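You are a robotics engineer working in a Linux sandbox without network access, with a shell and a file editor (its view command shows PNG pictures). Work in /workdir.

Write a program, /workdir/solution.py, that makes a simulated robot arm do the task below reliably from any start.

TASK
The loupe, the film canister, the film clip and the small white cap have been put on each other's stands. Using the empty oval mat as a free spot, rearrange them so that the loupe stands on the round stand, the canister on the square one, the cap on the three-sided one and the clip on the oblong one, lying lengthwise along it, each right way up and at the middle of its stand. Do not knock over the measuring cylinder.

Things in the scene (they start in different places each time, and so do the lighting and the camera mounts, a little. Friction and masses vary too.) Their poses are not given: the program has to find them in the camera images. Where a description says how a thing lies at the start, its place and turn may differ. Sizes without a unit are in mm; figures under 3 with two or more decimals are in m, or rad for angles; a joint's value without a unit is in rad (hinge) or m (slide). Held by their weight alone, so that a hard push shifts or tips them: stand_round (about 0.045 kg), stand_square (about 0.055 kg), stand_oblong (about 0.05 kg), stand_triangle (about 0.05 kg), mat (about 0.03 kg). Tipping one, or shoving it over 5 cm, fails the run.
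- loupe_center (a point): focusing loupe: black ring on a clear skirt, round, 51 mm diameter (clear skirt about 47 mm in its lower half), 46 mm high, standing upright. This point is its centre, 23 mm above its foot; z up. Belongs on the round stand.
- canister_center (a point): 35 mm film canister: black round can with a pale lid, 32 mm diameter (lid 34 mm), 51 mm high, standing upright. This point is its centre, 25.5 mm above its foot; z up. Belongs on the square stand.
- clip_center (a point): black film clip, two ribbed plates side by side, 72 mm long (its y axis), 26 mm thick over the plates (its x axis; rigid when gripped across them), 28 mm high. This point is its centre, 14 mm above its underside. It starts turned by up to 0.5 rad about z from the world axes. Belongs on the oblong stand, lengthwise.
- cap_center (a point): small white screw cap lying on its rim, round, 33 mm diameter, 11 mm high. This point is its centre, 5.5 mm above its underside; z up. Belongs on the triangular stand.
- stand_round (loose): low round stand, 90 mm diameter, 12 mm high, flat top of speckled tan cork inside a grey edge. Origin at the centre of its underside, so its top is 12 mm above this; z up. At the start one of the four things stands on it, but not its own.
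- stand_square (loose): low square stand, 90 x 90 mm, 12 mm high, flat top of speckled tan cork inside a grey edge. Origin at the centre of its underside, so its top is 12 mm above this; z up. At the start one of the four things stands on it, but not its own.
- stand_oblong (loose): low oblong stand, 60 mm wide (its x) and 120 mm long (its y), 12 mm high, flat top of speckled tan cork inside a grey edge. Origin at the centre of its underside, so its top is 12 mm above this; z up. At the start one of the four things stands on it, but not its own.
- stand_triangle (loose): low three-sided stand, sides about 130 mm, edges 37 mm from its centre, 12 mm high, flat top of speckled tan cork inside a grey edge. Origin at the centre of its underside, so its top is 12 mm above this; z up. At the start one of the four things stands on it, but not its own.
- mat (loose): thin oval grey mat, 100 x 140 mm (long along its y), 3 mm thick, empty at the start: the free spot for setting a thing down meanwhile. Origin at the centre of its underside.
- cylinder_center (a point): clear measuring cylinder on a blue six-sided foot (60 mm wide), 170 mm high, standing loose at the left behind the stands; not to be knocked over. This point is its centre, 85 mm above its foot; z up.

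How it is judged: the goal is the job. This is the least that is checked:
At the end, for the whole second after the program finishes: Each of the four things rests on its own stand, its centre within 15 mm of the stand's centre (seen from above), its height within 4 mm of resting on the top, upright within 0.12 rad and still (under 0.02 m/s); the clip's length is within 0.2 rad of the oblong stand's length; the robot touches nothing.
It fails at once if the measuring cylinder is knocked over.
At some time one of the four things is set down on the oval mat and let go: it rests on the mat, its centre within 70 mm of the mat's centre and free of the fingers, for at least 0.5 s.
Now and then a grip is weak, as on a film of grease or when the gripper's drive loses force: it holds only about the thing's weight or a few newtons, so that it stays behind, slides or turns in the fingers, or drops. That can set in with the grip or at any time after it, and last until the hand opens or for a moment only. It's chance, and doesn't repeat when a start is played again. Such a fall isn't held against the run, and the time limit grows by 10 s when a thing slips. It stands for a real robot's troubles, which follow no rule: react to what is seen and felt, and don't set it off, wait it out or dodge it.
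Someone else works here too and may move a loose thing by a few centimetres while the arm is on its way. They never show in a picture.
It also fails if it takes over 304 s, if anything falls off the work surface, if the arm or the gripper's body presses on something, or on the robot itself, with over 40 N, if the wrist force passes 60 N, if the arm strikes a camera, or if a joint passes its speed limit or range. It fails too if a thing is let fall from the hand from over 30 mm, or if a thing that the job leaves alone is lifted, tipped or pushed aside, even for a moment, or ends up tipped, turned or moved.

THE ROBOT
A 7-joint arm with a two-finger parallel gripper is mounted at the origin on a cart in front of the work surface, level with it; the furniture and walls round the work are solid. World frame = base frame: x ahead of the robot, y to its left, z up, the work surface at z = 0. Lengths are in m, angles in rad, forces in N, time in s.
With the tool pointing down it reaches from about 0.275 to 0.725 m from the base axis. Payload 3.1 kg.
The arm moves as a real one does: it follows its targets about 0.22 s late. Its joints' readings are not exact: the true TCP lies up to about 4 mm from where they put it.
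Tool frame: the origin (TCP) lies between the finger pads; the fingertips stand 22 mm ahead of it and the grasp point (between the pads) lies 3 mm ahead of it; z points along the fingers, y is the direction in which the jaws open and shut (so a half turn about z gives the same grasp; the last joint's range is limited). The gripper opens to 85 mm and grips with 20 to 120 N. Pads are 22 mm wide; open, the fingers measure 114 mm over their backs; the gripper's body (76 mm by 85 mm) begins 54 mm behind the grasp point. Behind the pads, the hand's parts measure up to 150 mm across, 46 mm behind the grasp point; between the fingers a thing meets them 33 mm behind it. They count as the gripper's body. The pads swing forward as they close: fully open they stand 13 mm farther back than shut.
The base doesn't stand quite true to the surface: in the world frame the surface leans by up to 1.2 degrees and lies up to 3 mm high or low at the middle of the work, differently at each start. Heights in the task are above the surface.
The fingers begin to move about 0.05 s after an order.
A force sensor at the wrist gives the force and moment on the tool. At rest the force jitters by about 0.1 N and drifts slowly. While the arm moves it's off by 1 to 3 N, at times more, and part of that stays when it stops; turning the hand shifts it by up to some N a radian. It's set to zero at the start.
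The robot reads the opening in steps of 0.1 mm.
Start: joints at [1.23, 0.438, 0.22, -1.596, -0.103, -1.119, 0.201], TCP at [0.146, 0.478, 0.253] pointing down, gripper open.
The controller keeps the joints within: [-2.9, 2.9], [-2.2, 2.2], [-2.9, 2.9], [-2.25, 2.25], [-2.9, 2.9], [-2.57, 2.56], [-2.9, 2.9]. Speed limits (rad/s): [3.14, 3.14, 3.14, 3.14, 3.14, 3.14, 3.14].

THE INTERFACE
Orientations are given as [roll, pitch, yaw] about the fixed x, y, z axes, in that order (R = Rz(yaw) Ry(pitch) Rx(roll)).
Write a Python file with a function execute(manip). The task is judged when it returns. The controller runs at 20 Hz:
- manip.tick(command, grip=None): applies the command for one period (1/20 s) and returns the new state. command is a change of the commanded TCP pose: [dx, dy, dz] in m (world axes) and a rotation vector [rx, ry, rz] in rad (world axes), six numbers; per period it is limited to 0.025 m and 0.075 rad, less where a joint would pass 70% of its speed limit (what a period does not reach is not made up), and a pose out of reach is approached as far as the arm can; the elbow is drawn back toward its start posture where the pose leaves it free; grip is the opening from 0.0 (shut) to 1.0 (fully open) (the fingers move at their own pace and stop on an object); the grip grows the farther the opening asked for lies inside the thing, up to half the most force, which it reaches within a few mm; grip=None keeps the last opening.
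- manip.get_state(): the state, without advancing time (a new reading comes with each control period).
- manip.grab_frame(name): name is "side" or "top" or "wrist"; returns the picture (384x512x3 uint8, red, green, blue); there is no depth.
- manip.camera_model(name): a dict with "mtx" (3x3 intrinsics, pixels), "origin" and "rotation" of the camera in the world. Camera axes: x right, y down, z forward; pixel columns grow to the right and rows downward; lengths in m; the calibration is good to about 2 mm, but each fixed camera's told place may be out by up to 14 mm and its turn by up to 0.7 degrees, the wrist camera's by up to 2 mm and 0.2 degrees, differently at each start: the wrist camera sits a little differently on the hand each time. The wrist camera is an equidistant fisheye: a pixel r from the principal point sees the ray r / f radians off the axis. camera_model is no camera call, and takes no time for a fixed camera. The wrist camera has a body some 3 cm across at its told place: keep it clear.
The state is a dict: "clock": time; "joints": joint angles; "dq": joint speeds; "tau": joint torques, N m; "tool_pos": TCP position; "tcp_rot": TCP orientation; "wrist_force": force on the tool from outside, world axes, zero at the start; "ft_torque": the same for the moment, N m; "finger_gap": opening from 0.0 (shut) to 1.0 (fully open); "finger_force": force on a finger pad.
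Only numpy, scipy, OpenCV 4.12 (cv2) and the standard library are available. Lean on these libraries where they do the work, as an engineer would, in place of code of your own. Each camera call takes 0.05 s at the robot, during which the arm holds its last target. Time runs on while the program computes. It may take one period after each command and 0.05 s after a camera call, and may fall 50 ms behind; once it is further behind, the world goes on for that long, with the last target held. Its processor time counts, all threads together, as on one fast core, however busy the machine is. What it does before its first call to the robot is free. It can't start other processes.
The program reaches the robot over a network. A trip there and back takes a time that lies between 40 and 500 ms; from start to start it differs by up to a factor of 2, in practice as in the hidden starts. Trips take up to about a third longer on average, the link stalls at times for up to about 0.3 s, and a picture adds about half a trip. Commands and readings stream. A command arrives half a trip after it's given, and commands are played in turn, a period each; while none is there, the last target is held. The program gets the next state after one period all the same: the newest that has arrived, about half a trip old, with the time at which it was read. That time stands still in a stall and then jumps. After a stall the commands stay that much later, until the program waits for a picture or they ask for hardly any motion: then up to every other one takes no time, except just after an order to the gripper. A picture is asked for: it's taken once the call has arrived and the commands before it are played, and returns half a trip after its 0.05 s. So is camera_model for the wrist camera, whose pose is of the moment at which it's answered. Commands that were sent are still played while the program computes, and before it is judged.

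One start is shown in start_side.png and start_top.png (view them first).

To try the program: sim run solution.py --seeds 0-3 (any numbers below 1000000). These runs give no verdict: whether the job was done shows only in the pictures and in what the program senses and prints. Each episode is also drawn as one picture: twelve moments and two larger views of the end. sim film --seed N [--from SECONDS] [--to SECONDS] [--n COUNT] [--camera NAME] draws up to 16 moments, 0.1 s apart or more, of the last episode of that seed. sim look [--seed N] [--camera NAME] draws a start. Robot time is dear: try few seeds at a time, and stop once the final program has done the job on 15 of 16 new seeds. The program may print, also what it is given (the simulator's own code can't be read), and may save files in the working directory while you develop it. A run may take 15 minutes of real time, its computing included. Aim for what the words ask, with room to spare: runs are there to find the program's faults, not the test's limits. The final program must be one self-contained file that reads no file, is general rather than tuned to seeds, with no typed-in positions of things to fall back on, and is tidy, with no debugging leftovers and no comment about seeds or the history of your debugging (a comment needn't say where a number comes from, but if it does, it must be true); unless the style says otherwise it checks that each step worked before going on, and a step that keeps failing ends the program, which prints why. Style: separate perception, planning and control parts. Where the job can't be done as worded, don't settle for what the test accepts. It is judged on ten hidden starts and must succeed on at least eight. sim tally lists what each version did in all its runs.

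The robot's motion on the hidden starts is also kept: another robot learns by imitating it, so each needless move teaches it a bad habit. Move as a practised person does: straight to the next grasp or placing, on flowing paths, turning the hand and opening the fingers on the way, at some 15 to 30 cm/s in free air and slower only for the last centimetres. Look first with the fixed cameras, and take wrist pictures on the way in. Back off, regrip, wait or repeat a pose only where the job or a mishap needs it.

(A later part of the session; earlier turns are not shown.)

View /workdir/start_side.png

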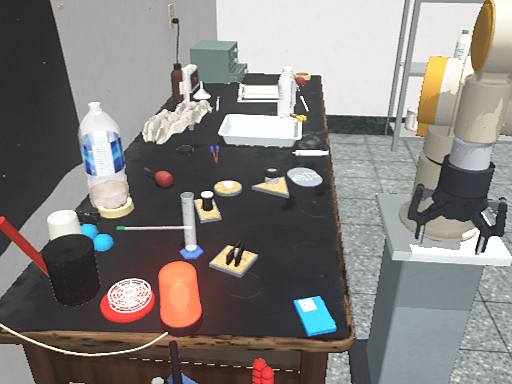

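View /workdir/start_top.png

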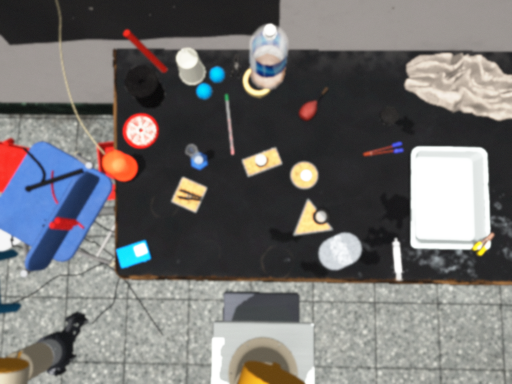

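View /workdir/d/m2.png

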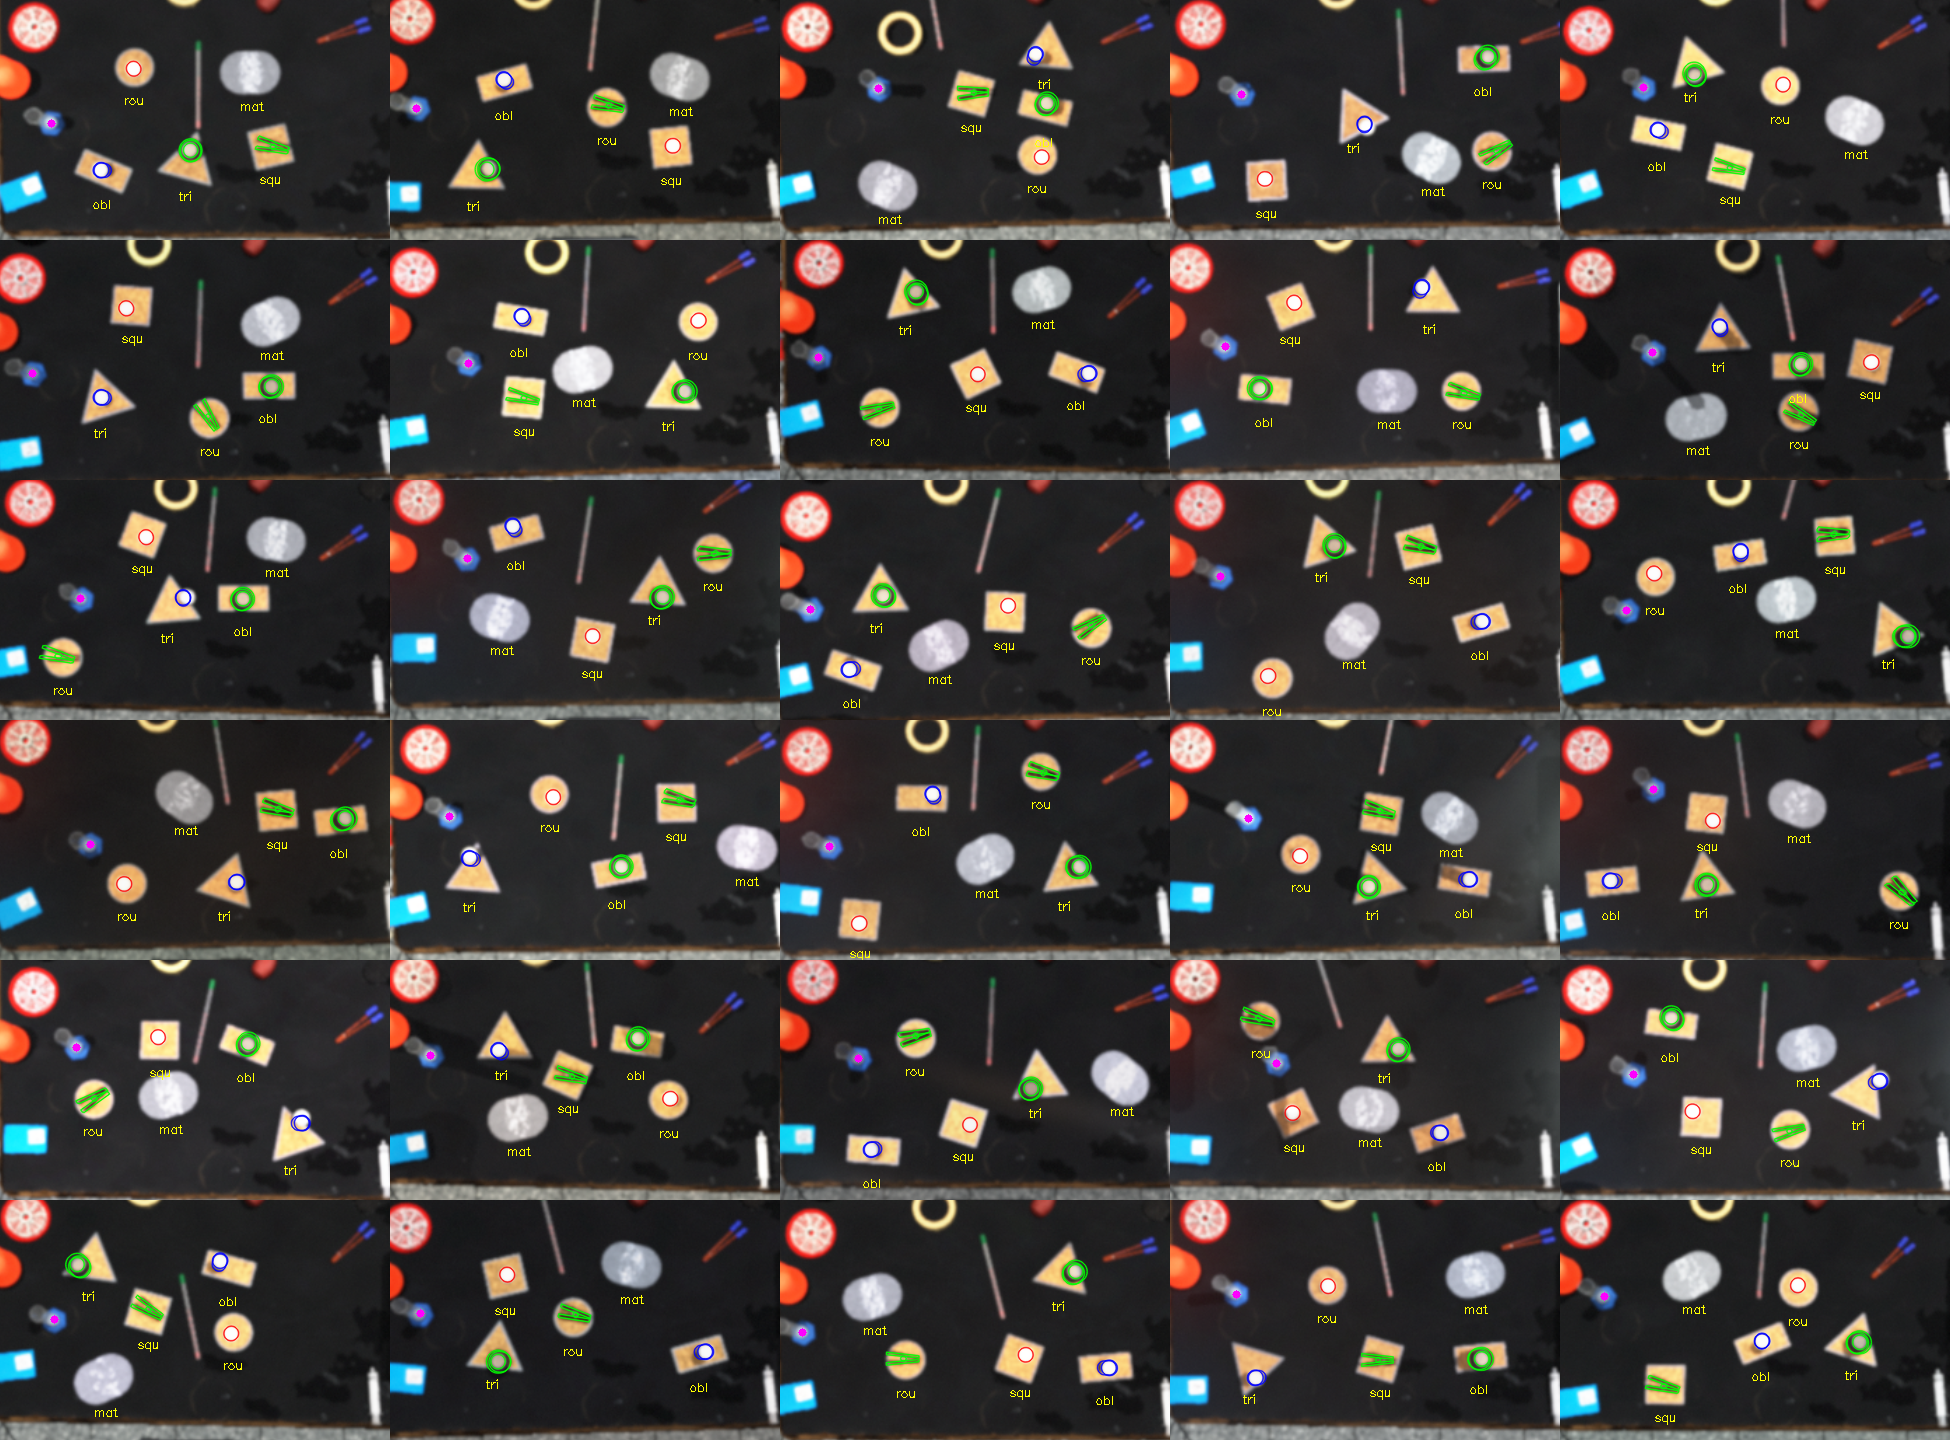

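```bash
cd /workdir; mkdir -p d/old; mv d/run_* d/old; time sim run dev.py --seeds 0-3
```

```text
seed 0: ran (24.24 s, 0.8 s of it while the program computed)
  peaks (forces smoothed over 0.04 s; joint_speed as a share of its limit): {'wrist_N': 47.58, 'joint_speed': 0.26}
  printed:
    d/run_4190602.pkl
    0.2 [('canister', 'mat'), ('clip', 'oblong'), ('canister', 'square'), ('loupe', 'mat'), ('cap', 'triangle'), ('loupe', 'round')]
      pick canister True 0.77 [-0.0095 -0.0036  0.0057] [0.4262 0.2397 0.0057 0.0007]
      gap 0.032650351288056205 33.89723181724548 [-1.1586 -0.2891 15.805 ]
      put mat True [ 0.0024  0.0053 -0.0026] [ 0.6595 -0.097   0.0003  0.0005] held 0.24 [-0.0024  0.0016  0.    ] 0.00 0.0314 59.4
      F 20.1
    10.8 [('clip', 'oblong'), ('canister', 'square'), ('loupe', 'mat'), ('cap', 'triangle'), ('loupe', 'round')]
      pick clip True 0.67 [-0.0005  0.0018 -0.0038] [ 0.4793 -0.145  -0.003   0.0005]
      gap 0.019966042154566745 58.06514220137615 [1.5934 0.0756 0.1337]
      put oblong True [ 0.0005  0.0001 -0.0012] [0.4263 0.2395 0.0033 0.0006] held 0.23 [-0.0009 -0.0004  0.    ] 0.04 0.0200 58.0
      F 1.1
    19.6 [('canister', 'square'), ('loupe', 'mat'), ('cap', 'triangle'), ('loupe', 'round')]
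      pick canister True 0.15 [ 0.0086 -0.0048  0.0005] [ 0.6593 -0.0977  0.0011  0.0005]
    Stopped: not found
seed 1: ran (32.03 s, 0.95 s of it while the program computed)
  peaks (forces smoothed over 0.04 s; joint_speed as a share of its limit): {'wrist_N': 16.76, 'joint_speed': 0.29}
  printed:
    d/run_4313203.pkl
    0.2 [('loupe', 'mat'), ('cap', 'triangle'), ('canister', 'square'), ('clip', 'oblong'), ('loupe', 'round')]
      pick loupe True 0.42 [ 0.009  -0.0246  0.0006] [0.4033 0.2547 0.0006 0.0006]
      gap 0.049210421545667446 27.727029141953494 [-1.8401  1.4573 27.3629]
      put mat True [ 0.0007 -0.0004 -0.0024] [ 0.614  -0.2167 -0.0022  0.0006] held 0.16 [-0.0006 -0.002   0.    ] 0.00 0.0484 61.9
      F 1.6
    11.1 [('cap', 'triangle'), ('canister', 'square'), ('clip', 'oblong'), ('loupe', 'round')]
      pick cap True 0.88 [-0.0055  0.0042  0.0031] [ 0.4489 -0.1867  0.0017  0.0005]
      gap 0.030183957845433255 30.22435204962676 [ 0.0123  2.7536 21.4763]
      put triangle True [-0.0006  0.0022  0.0002] [0.4028 0.257  0.0009 0.0004] held 0.60 [-0.0004 -0.0013 -0.    ] 0.00 0.0285 59.1
      F 12.0
    19.6 [('canister', 'square'), ('clip', 'oblong'), ('loupe', 'round')]
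      pick canister True 0.72 [ 0.0059 -0.0032 -0.0028] [ 0.6086  0.1915 -0.0031  0.0006]
      gap 0.03171077283372366 59.32063043117523 [1.8035 0.6685 0.3189]
      put square True [-0.0006 -0.0022 -0.0001] [ 0.4482 -0.189   0.0013  0.0006] held 0.34 [-0.0002 -0.0007  0.    ] 0.00 0.0316 59.3
      F 0.7
    28.1 [('clip', 'oblong'), ('loupe', 'round')]
      pick clip True 0.13 [ 0.0024  0.0002 -0.0003] [ 0.5463 -0.0419 -0.0013  0.0007]
    Stopped: not found
seed 2: ran (43.71 s, 1.24 s of it while the program computed)
  peaks (forces smoothed over 0.04 s; joint_speed as a share of its limit): {'wrist_N': 14.47, 'joint_speed': 0.37}
  printed:
    d/run_3967593.pkl
    0.3 [('clip', 'mat'), ('canister', 'square'), ('cap', 'triangle'), ('loupe', 'round'), ('clip', 'oblong')]
      pick clip True 0.58 [-0.0116 -0.0052 -0.0017] [ 0.592   0.0228 -0.0017  0.0005]
      gap 0.01926135831381733 52.679716385900974 [ 0.172  -0.07    0.7329]
      put mat True [-0.0012 -0.0024  0.0013] [0.3778 0.2244 0.0002 0.0004] held 0.13 [ 0.0013 -0.0009 -0.    ] -0.08 0.0191 55.7
      F 0.0
    12.5 [('canister', 'square'), ('cap', 'triangle'), ('loupe', 'round'), ('clip', 'oblong')]
      pick canister True 0.67 [ 0.0018  0.0002 -0.0019] [ 0.6884 -0.1612 -0.0036  0.0006]
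      gap 0.03159332552693209 59.36942679807544 [ 1.9533 -0.3641  0.1131]
      put square True [-0.004   0.0041  0.0001] [ 0.5895  0.0258 -0.0016  0.0005] held 0.26 [0.003 0.001 0.   ] 0.00 0.0315 59.3
      F 0.0
    21.6 [('cap', 'triangle'), ('loupe', 'round'), ('clip', 'oblong')]
      pick cap True 0.86 [-0.002   0.0019 -0.003 ] [ 0.4386 -0.1281 -0.0049  0.0005]
      gap 0.0292443793911007 53.77848746225936 [-1.8746  4.3513 27.1238]
      put triangle True [ 0.0078  0.0001 -0.001 ] [ 0.688  -0.1599 -0.005   0.0004] held 0.60 [0.0015 0.0005 0.    ] 0.00 0.0287 59.1
      F 0.5
    30.8 [('loupe', 'round'), ('clip', 'oblong')]
      pick loupe True 0.72 [ 0.0013  0.005  -0.0014] [ 0.5475 -0.1458 -0.0069  0.0005]
      gap 0.04850573770491803 61.76975420094095 [ 0.5025 -0.3674  1.0614]
      put round True [ 0.0008 -0.0038  0.0005] [ 0.4391 -0.1265 -0.0031  0.0008] held 0.27 [-0.0056  0.0001  0.    ] 0.00 0.0485 61.9
      F 0.8
    38.8 [('clip', 'oblong')]
      pick clip True -0.01 [ 0.0328 -0.0554 -0.0042] [ 0.3792  0.2271 -0.0015  0.0005]
    Stopped: not found
seed 3: ran (25.42 s, 0.72 s of it while the program computed)
  peaks (forces smoothed over 0.04 s; joint_speed as a share of its limit): {'wrist_N': 40.87, 'joint_speed': 0.23}
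  printed:
    d/run_3881023.pkl
    0.2 [('canister', 'mat'), ('cap', 'triangle'), ('canister', 'square'), ('clip', 'mat'), ('loupe', 'round'), ('clip', 'oblong')]
      pick canister True 0.89 [-0.0104  0.0034 -0.0036] [ 0.5363  0.0403 -0.0036  0.0005]
      gap 0.03159332552693209 58.83159801363945 [-0.5185 -1.8315  5.179 ]
      put mat True [ 0.0002  0.0034 -0.0023] [ 0.4344 -0.1303 -0.0053  0.0006] held 0.24 [0.0012 0.0008 0.    ] 0.00 0.0338 4.6
      F 0.6
    11.8 [('cap', 'triangle'), ('canister', 'square'), ('clip', 'mat'), ('loupe', 'round'), ('clip', 'oblong')]
      pick cap True 0.92 [ 0.0024  0.0027 -0.0022] [ 0.3886  0.2561 -0.005   0.0005]
      gap 0.02912693208430913 59.169521985022584 [-3.5453 -1.8849  2.6974]
      put triangle True [ 0.0014  0.001  -0.0008] [ 0.5357  0.0423 -0.0062  0.0007] held 0.56 [-0.0014 -0.0001  0.    ] 0.00 0.0290 59.1
      F 3.3
    21.3 [('canister', 'square'), ('clip', 'mat'), ('loupe', 'round'), ('clip', 'oblong')]
      pick canister True 0.10 [0.0004 0.0005 0.0005] [ 0.4349 -0.1299 -0.0044  0.0005]
    Stopped: not found
seed 0 drawn, picture: /workdir/pics/film_10_0.png
seed 1 drawn, picture: /workdir/pics/film_10_1.png
seed 2 drawn, picture: /workdir/pics/film_10_2.png
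seed 3 drawn, picture: /workdir/pics/film_10_3.png
4 run

real	0m45.908s
user	0m0.020s
sys	0m0.004s
```

```bash
cd /workdir; cat > t5.py <<'E'
exec(open('tl.py').read())
ims=[]
for f,I in (('4190602',(2,3,4,5,6)),('4313203',(2,3,5,7,8)),('3967593',(3,5,9,10)),('3881023',(3,6))):
    r=pickle.load(open(f'd/run_{f}.pkl','rb'))
    for i in I: ims.append(cv2.resize(r['views'][i][0]['image'][110:350,90:340],None,fx=2,fy=2,interpolation=cv2.INTER_CUBIC))
cv2.imwrite('d/m.png',np.vstack([np.hstack(ims[i:i+4]) for i in range(0,16,4)])[...,::-1])
def dump(f,i,a,b,st=1):
    r=pickle.load(open(f'd/run_{f}.pkl','rb')); k=r['views'][i][1]; print(f,i)
    for c,g,s in r['log'][k+a:k+b:st]: print('%.2f dz %.1f ask %.1f gap %.1f ff %.1f'%(s['clock'],c[2]*1000,g*85,s['finger_gap']*85,s['finger_force']),s['tool_pos'],s['wrist_force'].round(1))
dump('4190602',2,12,55); dump('4313203',4,18,50); dump('3881023',2,30,110,3)
E
python3 t5.py
```

View /workdir/d/m.png

```text
4190602 2
5.33 dz -1.9 ask 63.0 gap 63.0 ff 0.0 [0.4391 0.2444 0.0991] [ 0.9 -0.4  0.3]
5.37 dz -1.4 ask 63.0 gap 63.0 ff 0.0 [0.4383 0.244  0.0983] [ 1.  -0.2  0.5]
5.42 dz -0.8 ask 63.0 gap 63.0 ff 0.0 [0.4365 0.2431 0.0966] [ 0.5  0.  -0.3]
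5.53 dz -0.3 ask 63.0 gap 63.0 ff 0.0 [0.4339 0.2415 0.0927] [ 0.1 -1.1  0.3]
5.58 dz 0.0 ask 63.0 gap 63.0 ff 0.0 [0.434  0.2419 0.0905] [ 0.6 -0.3  1.2]
5.62 dz 0.0 ask 63.0 gap 63.0 ff 0.0 [0.4337 0.2422 0.0871] [0.5 0.  1. ]
5.67 dz 0.0 ask 25.0 gap 63.0 ff 0.0 [0.4327 0.2421 0.082 ] [ 1.  -0.5  0.6]
5.70 dz 0.0 ask 25.0 gap 63.0 ff 0.0 [0.4319 0.2422 0.0787] [ 0.4 -0.5  0.1]
5.73 dz 0.0 ask 25.0 gap 63.0 ff 0.0 [0.4312 0.2422 0.0754] [ 0.9 -0.6  0.6]
5.78 dz 0.0 ask 25.0 gap 63.0 ff 0.0 [0.4305 0.2421 0.0712] [ 0.5 -0.8 -0.1]
5.85 dz 0.0 ask 25.0 gap 63.0 ff 0.0 [0.4304 0.2417 0.0669] [ 0.6 -0.6 -0.4]
5.90 dz 0.0 ask 25.0 gap 63.0 ff 0.0 [0.4304 0.2415 0.0645] [ 0.6 -0.8  0.1]
5.96 dz 0.0 ask 25.0 gap 63.0 ff 0.0 [0.4305 0.2413 0.0624] [ 0.6 -0.3 -0.4]
6.01 dz 0.0 ask 25.0 gap 63.0 ff 0.0 [0.4305 0.2413 0.0612] [ 0.5 -0.2 -0. ]
6.06 dz 0.0 ask 25.0 gap 63.0 ff 0.0 [0.4306 0.2413 0.0605] [ 0.6 -0.4 -0. ]
6.12 dz 0.0 ask 25.0 gap 57.2 ff 0.0 [0.4307 0.2413 0.0599] [ 0.5 -0.3 -0.2]
6.17 dz 0.0 ask 25.0 gap 49.9 ff 0.0 [0.4307 0.2413 0.0596] [ 0.5 -0.4 -0. ]
6.19 dz 0.0 ask 25.0 gap 47.4 ff 0.0 [0.4307 0.2413 0.0595] [ 0.5 -0.4 -0.3]
6.24 dz 0.0 ask 25.0 gap 39.9 ff 0.0 [0.4307 0.2413 0.0593] [ 0.4 -0.  -0.2]
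6.29 dz 0.0 ask 25.0 gap 32.7 ff 33.9 [0.4307 0.2412 0.0591] [-1.2 -0.3 15.8]
6.36 dz 0.3 ask 25.0 gap 31.5 ff 58.9 [0.4311 0.2414 0.0592] [-1.4  0.3 14.2]
6.41 dz 1.3 ask 25.0 gap 31.5 ff 58.8 [0.4311 0.2414 0.0592] [-1.8  0.7 15.6]
6.45 dz 2.9 ask 25.0 gap 31.5 ff 59.1 [0.4311 0.2414 0.0592] [-2.8  0.9 20.6]
6.50 dz 4.1 ask 25.0 gap 31.5 ff 59.3 [0.4311 0.2414 0.0591] [-3.1  1.1 23.8]
6.55 dz 4.4 ask 25.0 gap 31.5 ff 59.7 [0.4311 0.2414 0.0591] [-3.9  1.1 27.6]
6.62 dz 3.7 ask 25.0 gap 31.5 ff 60.1 [0.4312 0.2414 0.059 ] [-4.7  1.7 32.6]
6.67 dz 2.8 ask 25.0 gap 31.5 ff 60.4 [0.4312 0.2414 0.059 ] [-5.8  1.1 36.6]
6.67 dz 2.0 ask 25.0 gap 31.5 ff 60.4 [0.4312 0.2414 0.059 ] [-5.8  1.1 36.6]
6.71 dz 1.4 ask 25.0 gap 31.5 ff 60.7 [0.4313 0.2414 0.059 ] [-6.7  1.6 39.8]
6.76 dz 0.8 ask 25.0 gap 31.5 ff 61.0 [0.4313 0.2414 0.0589] [-7.1  1.7 43.6]
6.88 dz 0.3 ask 25.0 gap 31.5 ff 61.2 [0.4313 0.2414 0.0589] [-7.4  1.4 45.6]
6.92 dz 0.1 ask 25.0 gap 31.5 ff 60.4 [0.4313 0.2414 0.0589] [-5.3  1.2 35.1]
6.97 dz 0.0 ask 25.0 gap 31.5 ff 58.9 [0.4311 0.2414 0.0591] [-1.6  0.  16.2]
7.03 dz 0.0 ask 25.0 gap 31.4 ff 59.3 [0.4308 0.2413 0.0595] [ 0.8 -0.2 -1.2]
7.05 dz 0.0 ask 25.0 gap 31.4 ff 59.3 [0.4304 0.2411 0.0601] [ 0.4 -0.4 -1.2]
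7.10 dz 0.0 ask 25.0 gap 31.4 ff 59.3 [0.4302 0.2402 0.0627] [ 0.1  0.4 -0.6]
7.15 dz 0.0 ask 25.0 gap 31.4 ff 59.3 [0.4312 0.2383 0.0663] [ 0.1  0.7 -0.2]
7.22 dz 0.0 ask 25.0 gap 31.4 ff 59.3 [0.435  0.2327 0.0718] [ 0.1  0.8 -0.1]
7.28 dz 0.0 ask 25.0 gap 31.4 ff 59.3 [0.4387 0.2268 0.0748] [ 0.1  0.2 -0.4]
7.32 dz 0.0 ask 25.0 gap 31.4 ff 59.3 [0.4422 0.2206 0.0764] [0.5 0.6 0.1]
7.37 dz 0.0 ask 25.0 gap 31.4 ff 59.3 [0.4469 0.2121 0.0777] [ 0.1  0.2 -0.2]
7.41 dz 0.0 ask 25.0 gap 31.4 ff 59.3 [0.4519 0.2046 0.0786] [-0.3  0.5  0.1]
7.46 dz 0.0 ask 25.0 gap 31.4 ff 59.3 [0.4583 0.1952 0.0793] [0.1 0.8 0. ]
4313203 4
14.33 dz 0.0 ask 63.0 gap 63.0 ff 0.0 [ 0.4526 -0.1912  0.0649] [-0.2 -0.3  0.1]
14.37 dz 0.0 ask 25.0 gap 63.0 ff 0.0 [ 0.4519 -0.1907  0.0611] [-0.2 -0.  -0.1]
14.42 dz 0.0 ask 25.0 gap 63.0 ff 0.0 [ 0.4511 -0.1902  0.0561] [-0.3  0.1 -0.7]
14.47 dz 0.0 ask 25.0 gap 63.0 ff 0.0 [ 0.4506 -0.1899  0.0518] [-0.1  0.8 -0.5]
14.50 dz 0.0 ask 25.0 gap 63.0 ff 0.0 [ 0.4505 -0.1897  0.0494] [-0.2  0.7 -0.8]
14.55 dz 0.0 ask 25.0 gap 63.0 ff 0.0 [ 0.4503 -0.1897  0.0463] [-0.   0.2 -0.3]
14.60 dz 0.0 ask 25.0 gap 63.0 ff 0.0 [ 0.4503 -0.1897  0.0439] [ 0.3  0.2 -0.4]
14.67 dz 0.0 ask 25.0 gap 63.0 ff 0.0 [ 0.4503 -0.1897  0.0414] [ 0.4 -0.1 -0. ]
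14.72 dz 0.0 ask 25.0 gap 63.0 ff 0.0 [ 0.4503 -0.1898  0.0401] [ 0.  -0.1 -0. ]
14.78 dz 0.0 ask 25.0 gap 63.0 ff 0.0 [ 0.4502 -0.1898  0.039 ] [ 0.2 -0.2  0.1]
14.83 dz 0.0 ask 25.0 gap 57.2 ff 0.0 [ 0.4502 -0.1899  0.0385] [ 0.2 -0.  -0. ]
14.88 dz 0.0 ask 25.0 gap 49.9 ff 0.0 [ 0.4502 -0.19    0.0381] [0.3 0.  0. ]
14.93 dz 0.0 ask 25.0 gap 43.7 ff 0.0 [ 0.4501 -0.1901  0.038 ] [ 0.1 -0.2  0.1]
14.97 dz 0.0 ask 25.0 gap 36.2 ff 0.0 [ 0.45   -0.1901  0.0378] [ 0.2 -0.1  0.2]
15.02 dz 0.0 ask 25.0 gap 30.2 ff 30.2 [ 0.45   -0.1902  0.0377] [ 0.   2.8 21.5]
15.07 dz 0.3 ask 25.0 gap 28.5 ff 60.3 [ 0.4504 -0.1905  0.0381] [-0.6  1.  12.9]
15.12 dz 1.3 ask 25.0 gap 28.5 ff 59.5 [ 0.4504 -0.1905  0.0381] [0.7 2.  9.1]
15.14 dz 2.9 ask 25.0 gap 28.5 ff 59.4 [ 0.4504 -0.1905  0.0381] [0.9 1.1 8.6]
15.14 dz 4.8 ask 25.0 gap 28.5 ff 59.4 [ 0.4504 -0.1905  0.0381] [0.9 1.1 8.6]
15.18 dz 5.8 ask 25.0 gap 28.5 ff 59.4 [ 0.4504 -0.1905  0.0381] [1.2 1.4 8.5]
15.23 dz 5.8 ask 25.0 gap 28.5 ff 59.3 [ 0.4504 -0.1905  0.0381] [1.2 1.4 7.9]
15.38 dz 4.9 ask 25.0 gap 28.5 ff 59.7 [ 0.4504 -0.1905  0.0381] [ 2.4  0.8 11.2]
15.41 dz 3.8 ask 25.0 gap 28.5 ff 59.7 [ 0.4504 -0.1905  0.0381] [ 2.7  0.8 11.3]
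15.46 dz 2.7 ask 25.0 gap 28.5 ff 59.8 [ 0.4504 -0.1905  0.0381] [ 2.4  0.9 12.2]
15.51 dz 1.7 ask 25.0 gap 28.5 ff 59.9 [ 0.4504 -0.1905  0.0381] [ 2.6  1.1 12.3]
15.53 dz 0.8 ask 25.0 gap 28.5 ff 59.8 [ 0.4503 -0.1905  0.0381] [ 2.9  0.7 11.5]
15.62 dz 0.3 ask 25.0 gap 28.5 ff 59.7 [ 0.4502 -0.1905  0.0381] [ 3.1 -0.3 10.5]
15.68 dz 0.0 ask 25.0 gap 28.5 ff 59.7 [ 0.4502 -0.1905  0.0381] [ 2.8 -1.1 10.9]
15.73 dz 0.0 ask 25.0 gap 28.5 ff 59.0 [ 0.4488 -0.1898  0.0382] [ 1.7 -0.   0. ]
15.78 dz 0.0 ask 25.0 gap 28.5 ff 59.1 [ 0.446  -0.1889  0.0399] [-1.4  0.6 -2.5]
15.82 dz 0.0 ask 25.0 gap 28.5 ff 59.1 [ 0.4459 -0.1889  0.0427] [-0.  -0.4 -1.7]
15.87 dz 0.0 ask 25.0 gap 28.5 ff 59.1 [ 0.4466 -0.1884  0.0482] [-0.9 -1.5 -0.4]
3881023 2
7.54 dz 0.0 ask 25.0 gap 63.0 ff 0.0 [0.5069 0.0181 0.047 ] [ 0.2 -0.2 -0.1]
7.70 dz 0.0 ask 25.0 gap 41.2 ff 0.0 [0.507  0.0177 0.0462] [ 0.1 -0.3 -0.2]
7.85 dz 0.3 ask 25.0 gap 31.6 ff 58.5 [0.5073 0.018  0.0463] [-1.  -2.8 10.4]
8.03 dz 4.2 ask 25.0 gap 31.6 ff 58.7 [0.5074 0.0181 0.0463] [-1.  -4.5 14.9]
8.16 dz 3.4 ask 25.0 gap 31.6 ff 58.9 [0.5074 0.0181 0.0463] [-1.4 -4.  18.5]
8.32 dz 1.2 ask 25.0 gap 31.6 ff 58.9 [0.5074 0.018  0.0462] [-3.  -3.9 24. ]
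8.47 dz 0.1 ask 25.0 gap 31.6 ff 59.1 [0.5074 0.018  0.0461] [-3.3 -3.3 28.7]
8.63 dz -0.0 ask 25.0 gap 31.6 ff 58.6 [0.5074 0.0184 0.0463] [-0.  -2.8  5.9]
8.78 dz -0.4 ask 25.0 gap 31.5 ff 59.3 [0.5052 0.0181 0.0531] [ 0.1  1.1 -0.8]
8.89 dz -0.9 ask 25.0 gap 31.5 ff 59.3 [0.5028 0.0105 0.0626] [ 1.   1.  -0.4]
9.04 dz -0.7 ask 25.0 gap 31.5 ff 59.3 [ 0.4902 -0.0145  0.0698] [ 0.1  1.  -0.2]
9.22 dz 0.0 ask 25.0 gap 31.5 ff 59.3 [ 0.4733 -0.0517  0.0722] [ 0.3  0.3 -0.8]
9.32 dz 0.0 ask 25.0 gap 31.5 ff 59.3 [ 0.4635 -0.0722  0.0725] [-0.4 -1.1 -0.4]
10.28 dz -2.6 ask 25.0 gap 33.8 ff 4.6 [ 0.4344 -0.1342  0.0673] [ 0.  -0.3 -0.2]
10.54 dz -4.5 ask 25.0 gap 33.8 ff 4.6 [ 0.4344 -0.1342  0.067 ] [ 0.2 -0.1 -0.1]
10.67 dz -2.3 ask 25.0 gap 33.8 ff 4.6 [ 0.4344 -0.1342  0.0669] [ 0.2 -0.5 -0.4]
10.86 dz -0.8 ask 25.0 gap 33.8 ff 4.6 [ 0.4344 -0.1342  0.0669] [ 0.2 -0.2 -0.5]
11.02 dz 0.0 ask 25.0 gap 33.8 ff 4.6 [ 0.4349 -0.1341  0.0651] [ 0.1 -0.2  0.1]
11.16 dz 0.0 ask 63.0 gap 33.8 ff 4.6 [ 0.4344 -0.1337  0.0571] [ 0.1 -0.1 -0.5]
11.28 dz 0.0 ask 63.0 gap 33.8 ff 4.6 [ 0.4334 -0.1332  0.048 ] [-0.1 -0.5 -1. ]
11.36 dz 0.0 ask 63.0 gap 33.8 ff 4.6 [ 0.4335 -0.1323  0.0439] [ 0.1 -0.  -0.6]
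11.62 dz 0.0 ask 63.0 gap 33.8 ff 4.6 [ 0.4345 -0.1305  0.0376] [ 0.  -0.  -0.7]
11.72 dz 0.0 ask 63.0 gap 34.2 ff 1.0 [ 0.4346 -0.1303  0.0369] [ 0.1 -0.2 -0. ]
11.89 dz 0.3 ask 63.0 gap 58.0 ff 0.0 [ 0.4348 -0.13    0.0366] [ 0.1 -0.1 -0.1]
12.04 dz 5.0 ask 63.0 gap 63.0 ff 0.0 [ 0.4348 -0.1296  0.0364] [-0.  -0.2 -0.2]
12.18 dz 9.3 ask 63.0 gap 63.0 ff 0.0 [ 0.4348 -0.1293  0.0363] [-0.2 -0.3 -0. ]
12.37 dz 5.6 ask 63.0 gap 63.0 ff 0.0 [ 0.4348 -0.1289  0.0361] [ 0.1 -0.4  0. ]
```

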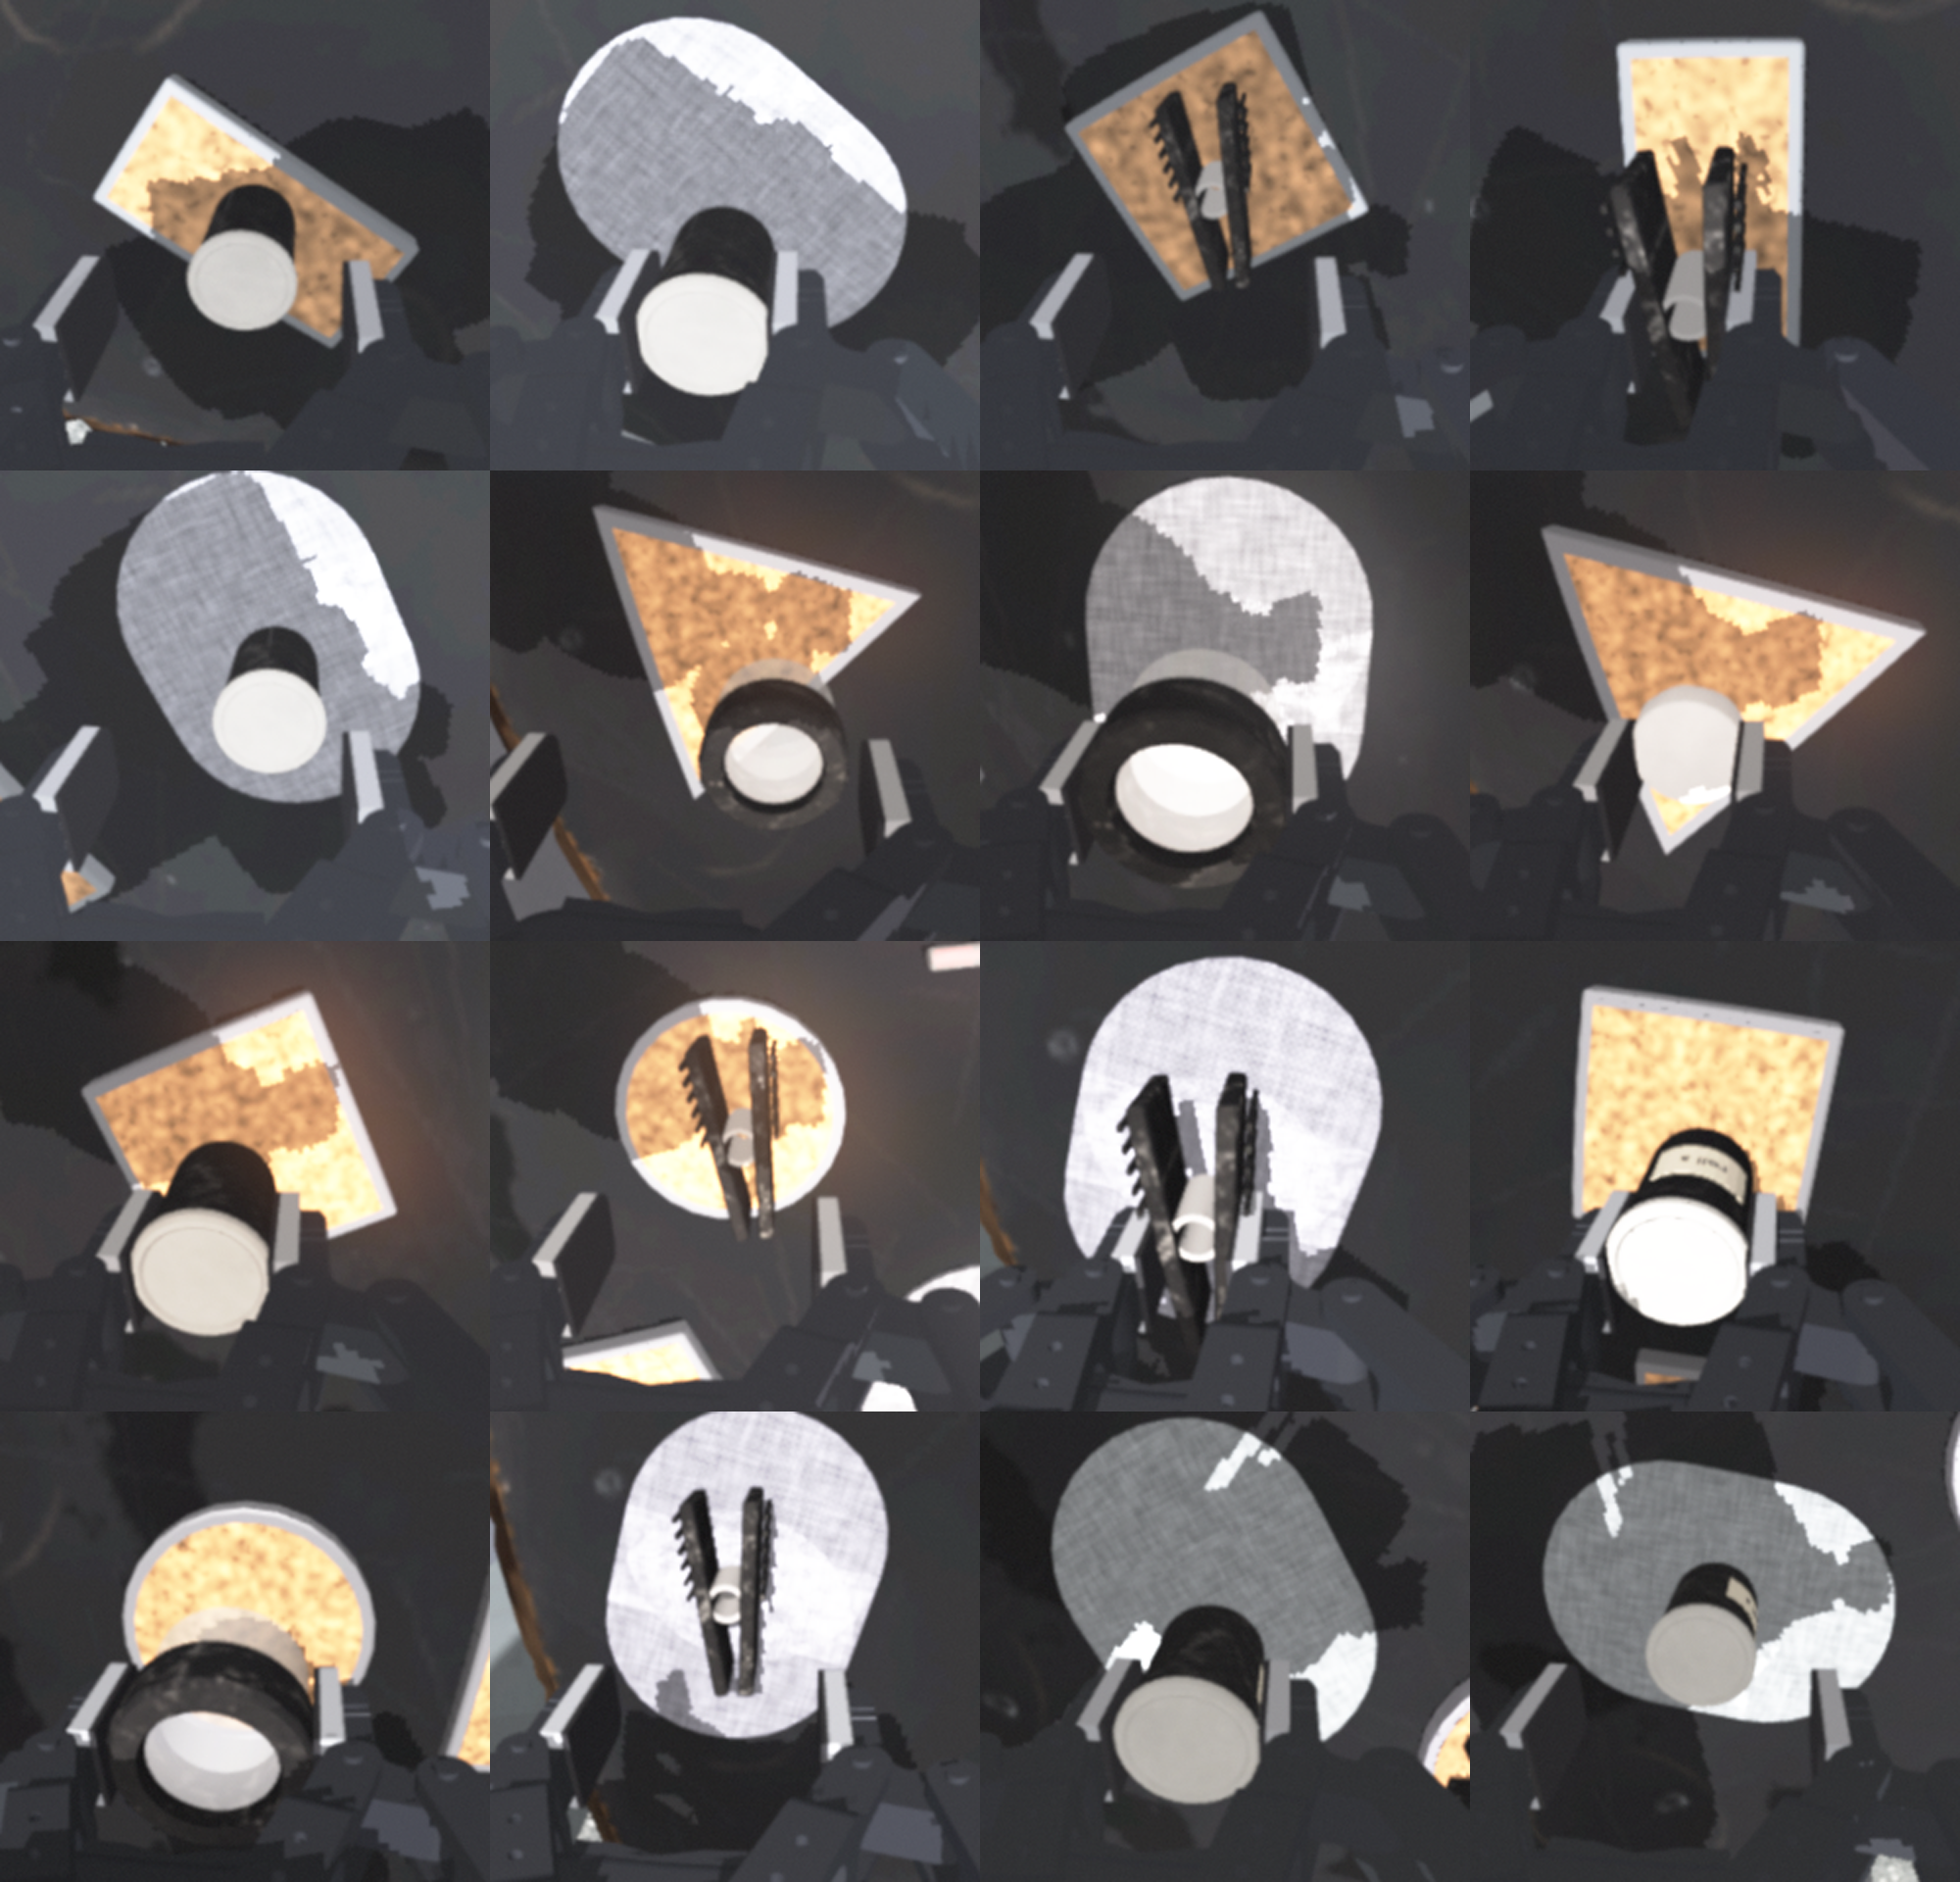

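```bash
cd /workdir; cat > t6.py <<'E'
exec(open('tl.py').read())
Q=[];P=[]
for f in glob.glob('d/run*')+glob.glob('d/old/run*'):
    r=pickle.load(open(f,'rb'))
    for c,g,s in r['log'][::10]: Q.append(s['joints']);P.append(s['tool_pos'])
    if not r['log']: continue
    C=np.cumsum([c[:3] for c,g,s in r['log']],0)+[0.1451,0.4775,0.2494]
    print(f,[ (((v[3]['tool_pos']-C[v[1]-1])*1000).round(1).tolist(), round(float(abs(v[3]['dq']).max()),3)) for v in r['views'][2:]])
Q=np.array(Q);P=np.array(P)
best=[]
for sg in itertools.product((1,-1),repeat=3):
    R=np.tile(np.eye(3),(len(Q),1,1));A=[]
    for j in range(7):
        R=R@Rotation.from_euler('zy'[j%2],Q[:,j]*(sg[j//2] if j%2 else 1)).as_matrix()
        if j in(0,1,3,5): A.append(R[:,:,2])
        if j in(2,3): A.append(R[:,:,0])
    A=np.stack(A,-1).reshape(-1,len(A)); x=np.linalg.lstsq(A,P.ravel(),rcond=None)[0]; best.append(((A@x-P.ravel()).std(),sg,x))
print(min(best,key=lambda b:b[0]))
E
python3 t6.py
```

```text
d/run_3881023.pkl [([1.0, 1.1, 4.3], 0.011), ([0.9, 0.4, 4.6], 0.022), ([1.5, -1.0, 4.4], 0.025), ([0.8, 1.3, 4.2], 0.011), ([1.3, 0.6, 5.1], 0.009)]
d/run_4190602.pkl [([0.9, 1.7, 4.3], 0.037), ([0.7, 1.5, 4.2], 0.021), ([2.2, -1.0, 5.6], 0.022), ([1.6, -0.2, 5.1], 0.014), ([0.9, 1.6, 4.4], 0.01)]
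d/run_3967593.pkl [([0.9, 1.5, 4.6], 0.011), ([2.0, 0.4, 4.8], 0.015), ([0.7, 1.5, 4.2], 0.013), ([1.8, -1.3, 4.1], 0.021), ([1.9, 1.1, 4.5], 0.008), ([1.1, 0.6, 4.2], 0.006), ([1.9, 0.1, 4.4], 0.017), ([1.5, 0.5, 4.1], 0.004), ([1.5, -0.7, 4.8], 0.014)]
d/run_4313203.pkl [([0.6, 1.2, 4.5], 0.009), ([0.3, 1.3, 4.7], 0.022), ([1.9, 0.3, 4.4], 0.012), ([1.3, -0.3, 4.2], 0.012), ([0.5, 1.0, 4.2], 0.008), ([1.8, 1.7, 4.6], 0.01), ([0.5, -0.2, 4.4], 0.008)]
d/old/run_3897440.pkl [([2.2, -0.6, 4.3], 0.013), ([1.0, 0.4, 4.4], 0.015), ([2.2, 1.0, 4.9], 0.012), ([0.9, 1.1, 4.2], 0.008), ([1.6, 1.7, 4.2], 0.006)]
d/old/run_4284358.pkl [([0.9, 1.0, 4.3], 0.01), ([0.7, 1.2, 4.6], 0.012), ([2.9, -0.3, 5.6], 0.014), ([1.1, 1.6, 4.3], 0.008), ([0.8, 1.2, 4.8], 0.017)]
(np.float64(0.0212624706669342), (1, -1, 1), array([-0.0778,  0.454 , -0.0554,  0.3897, -0.1067, -0.0884]))
```

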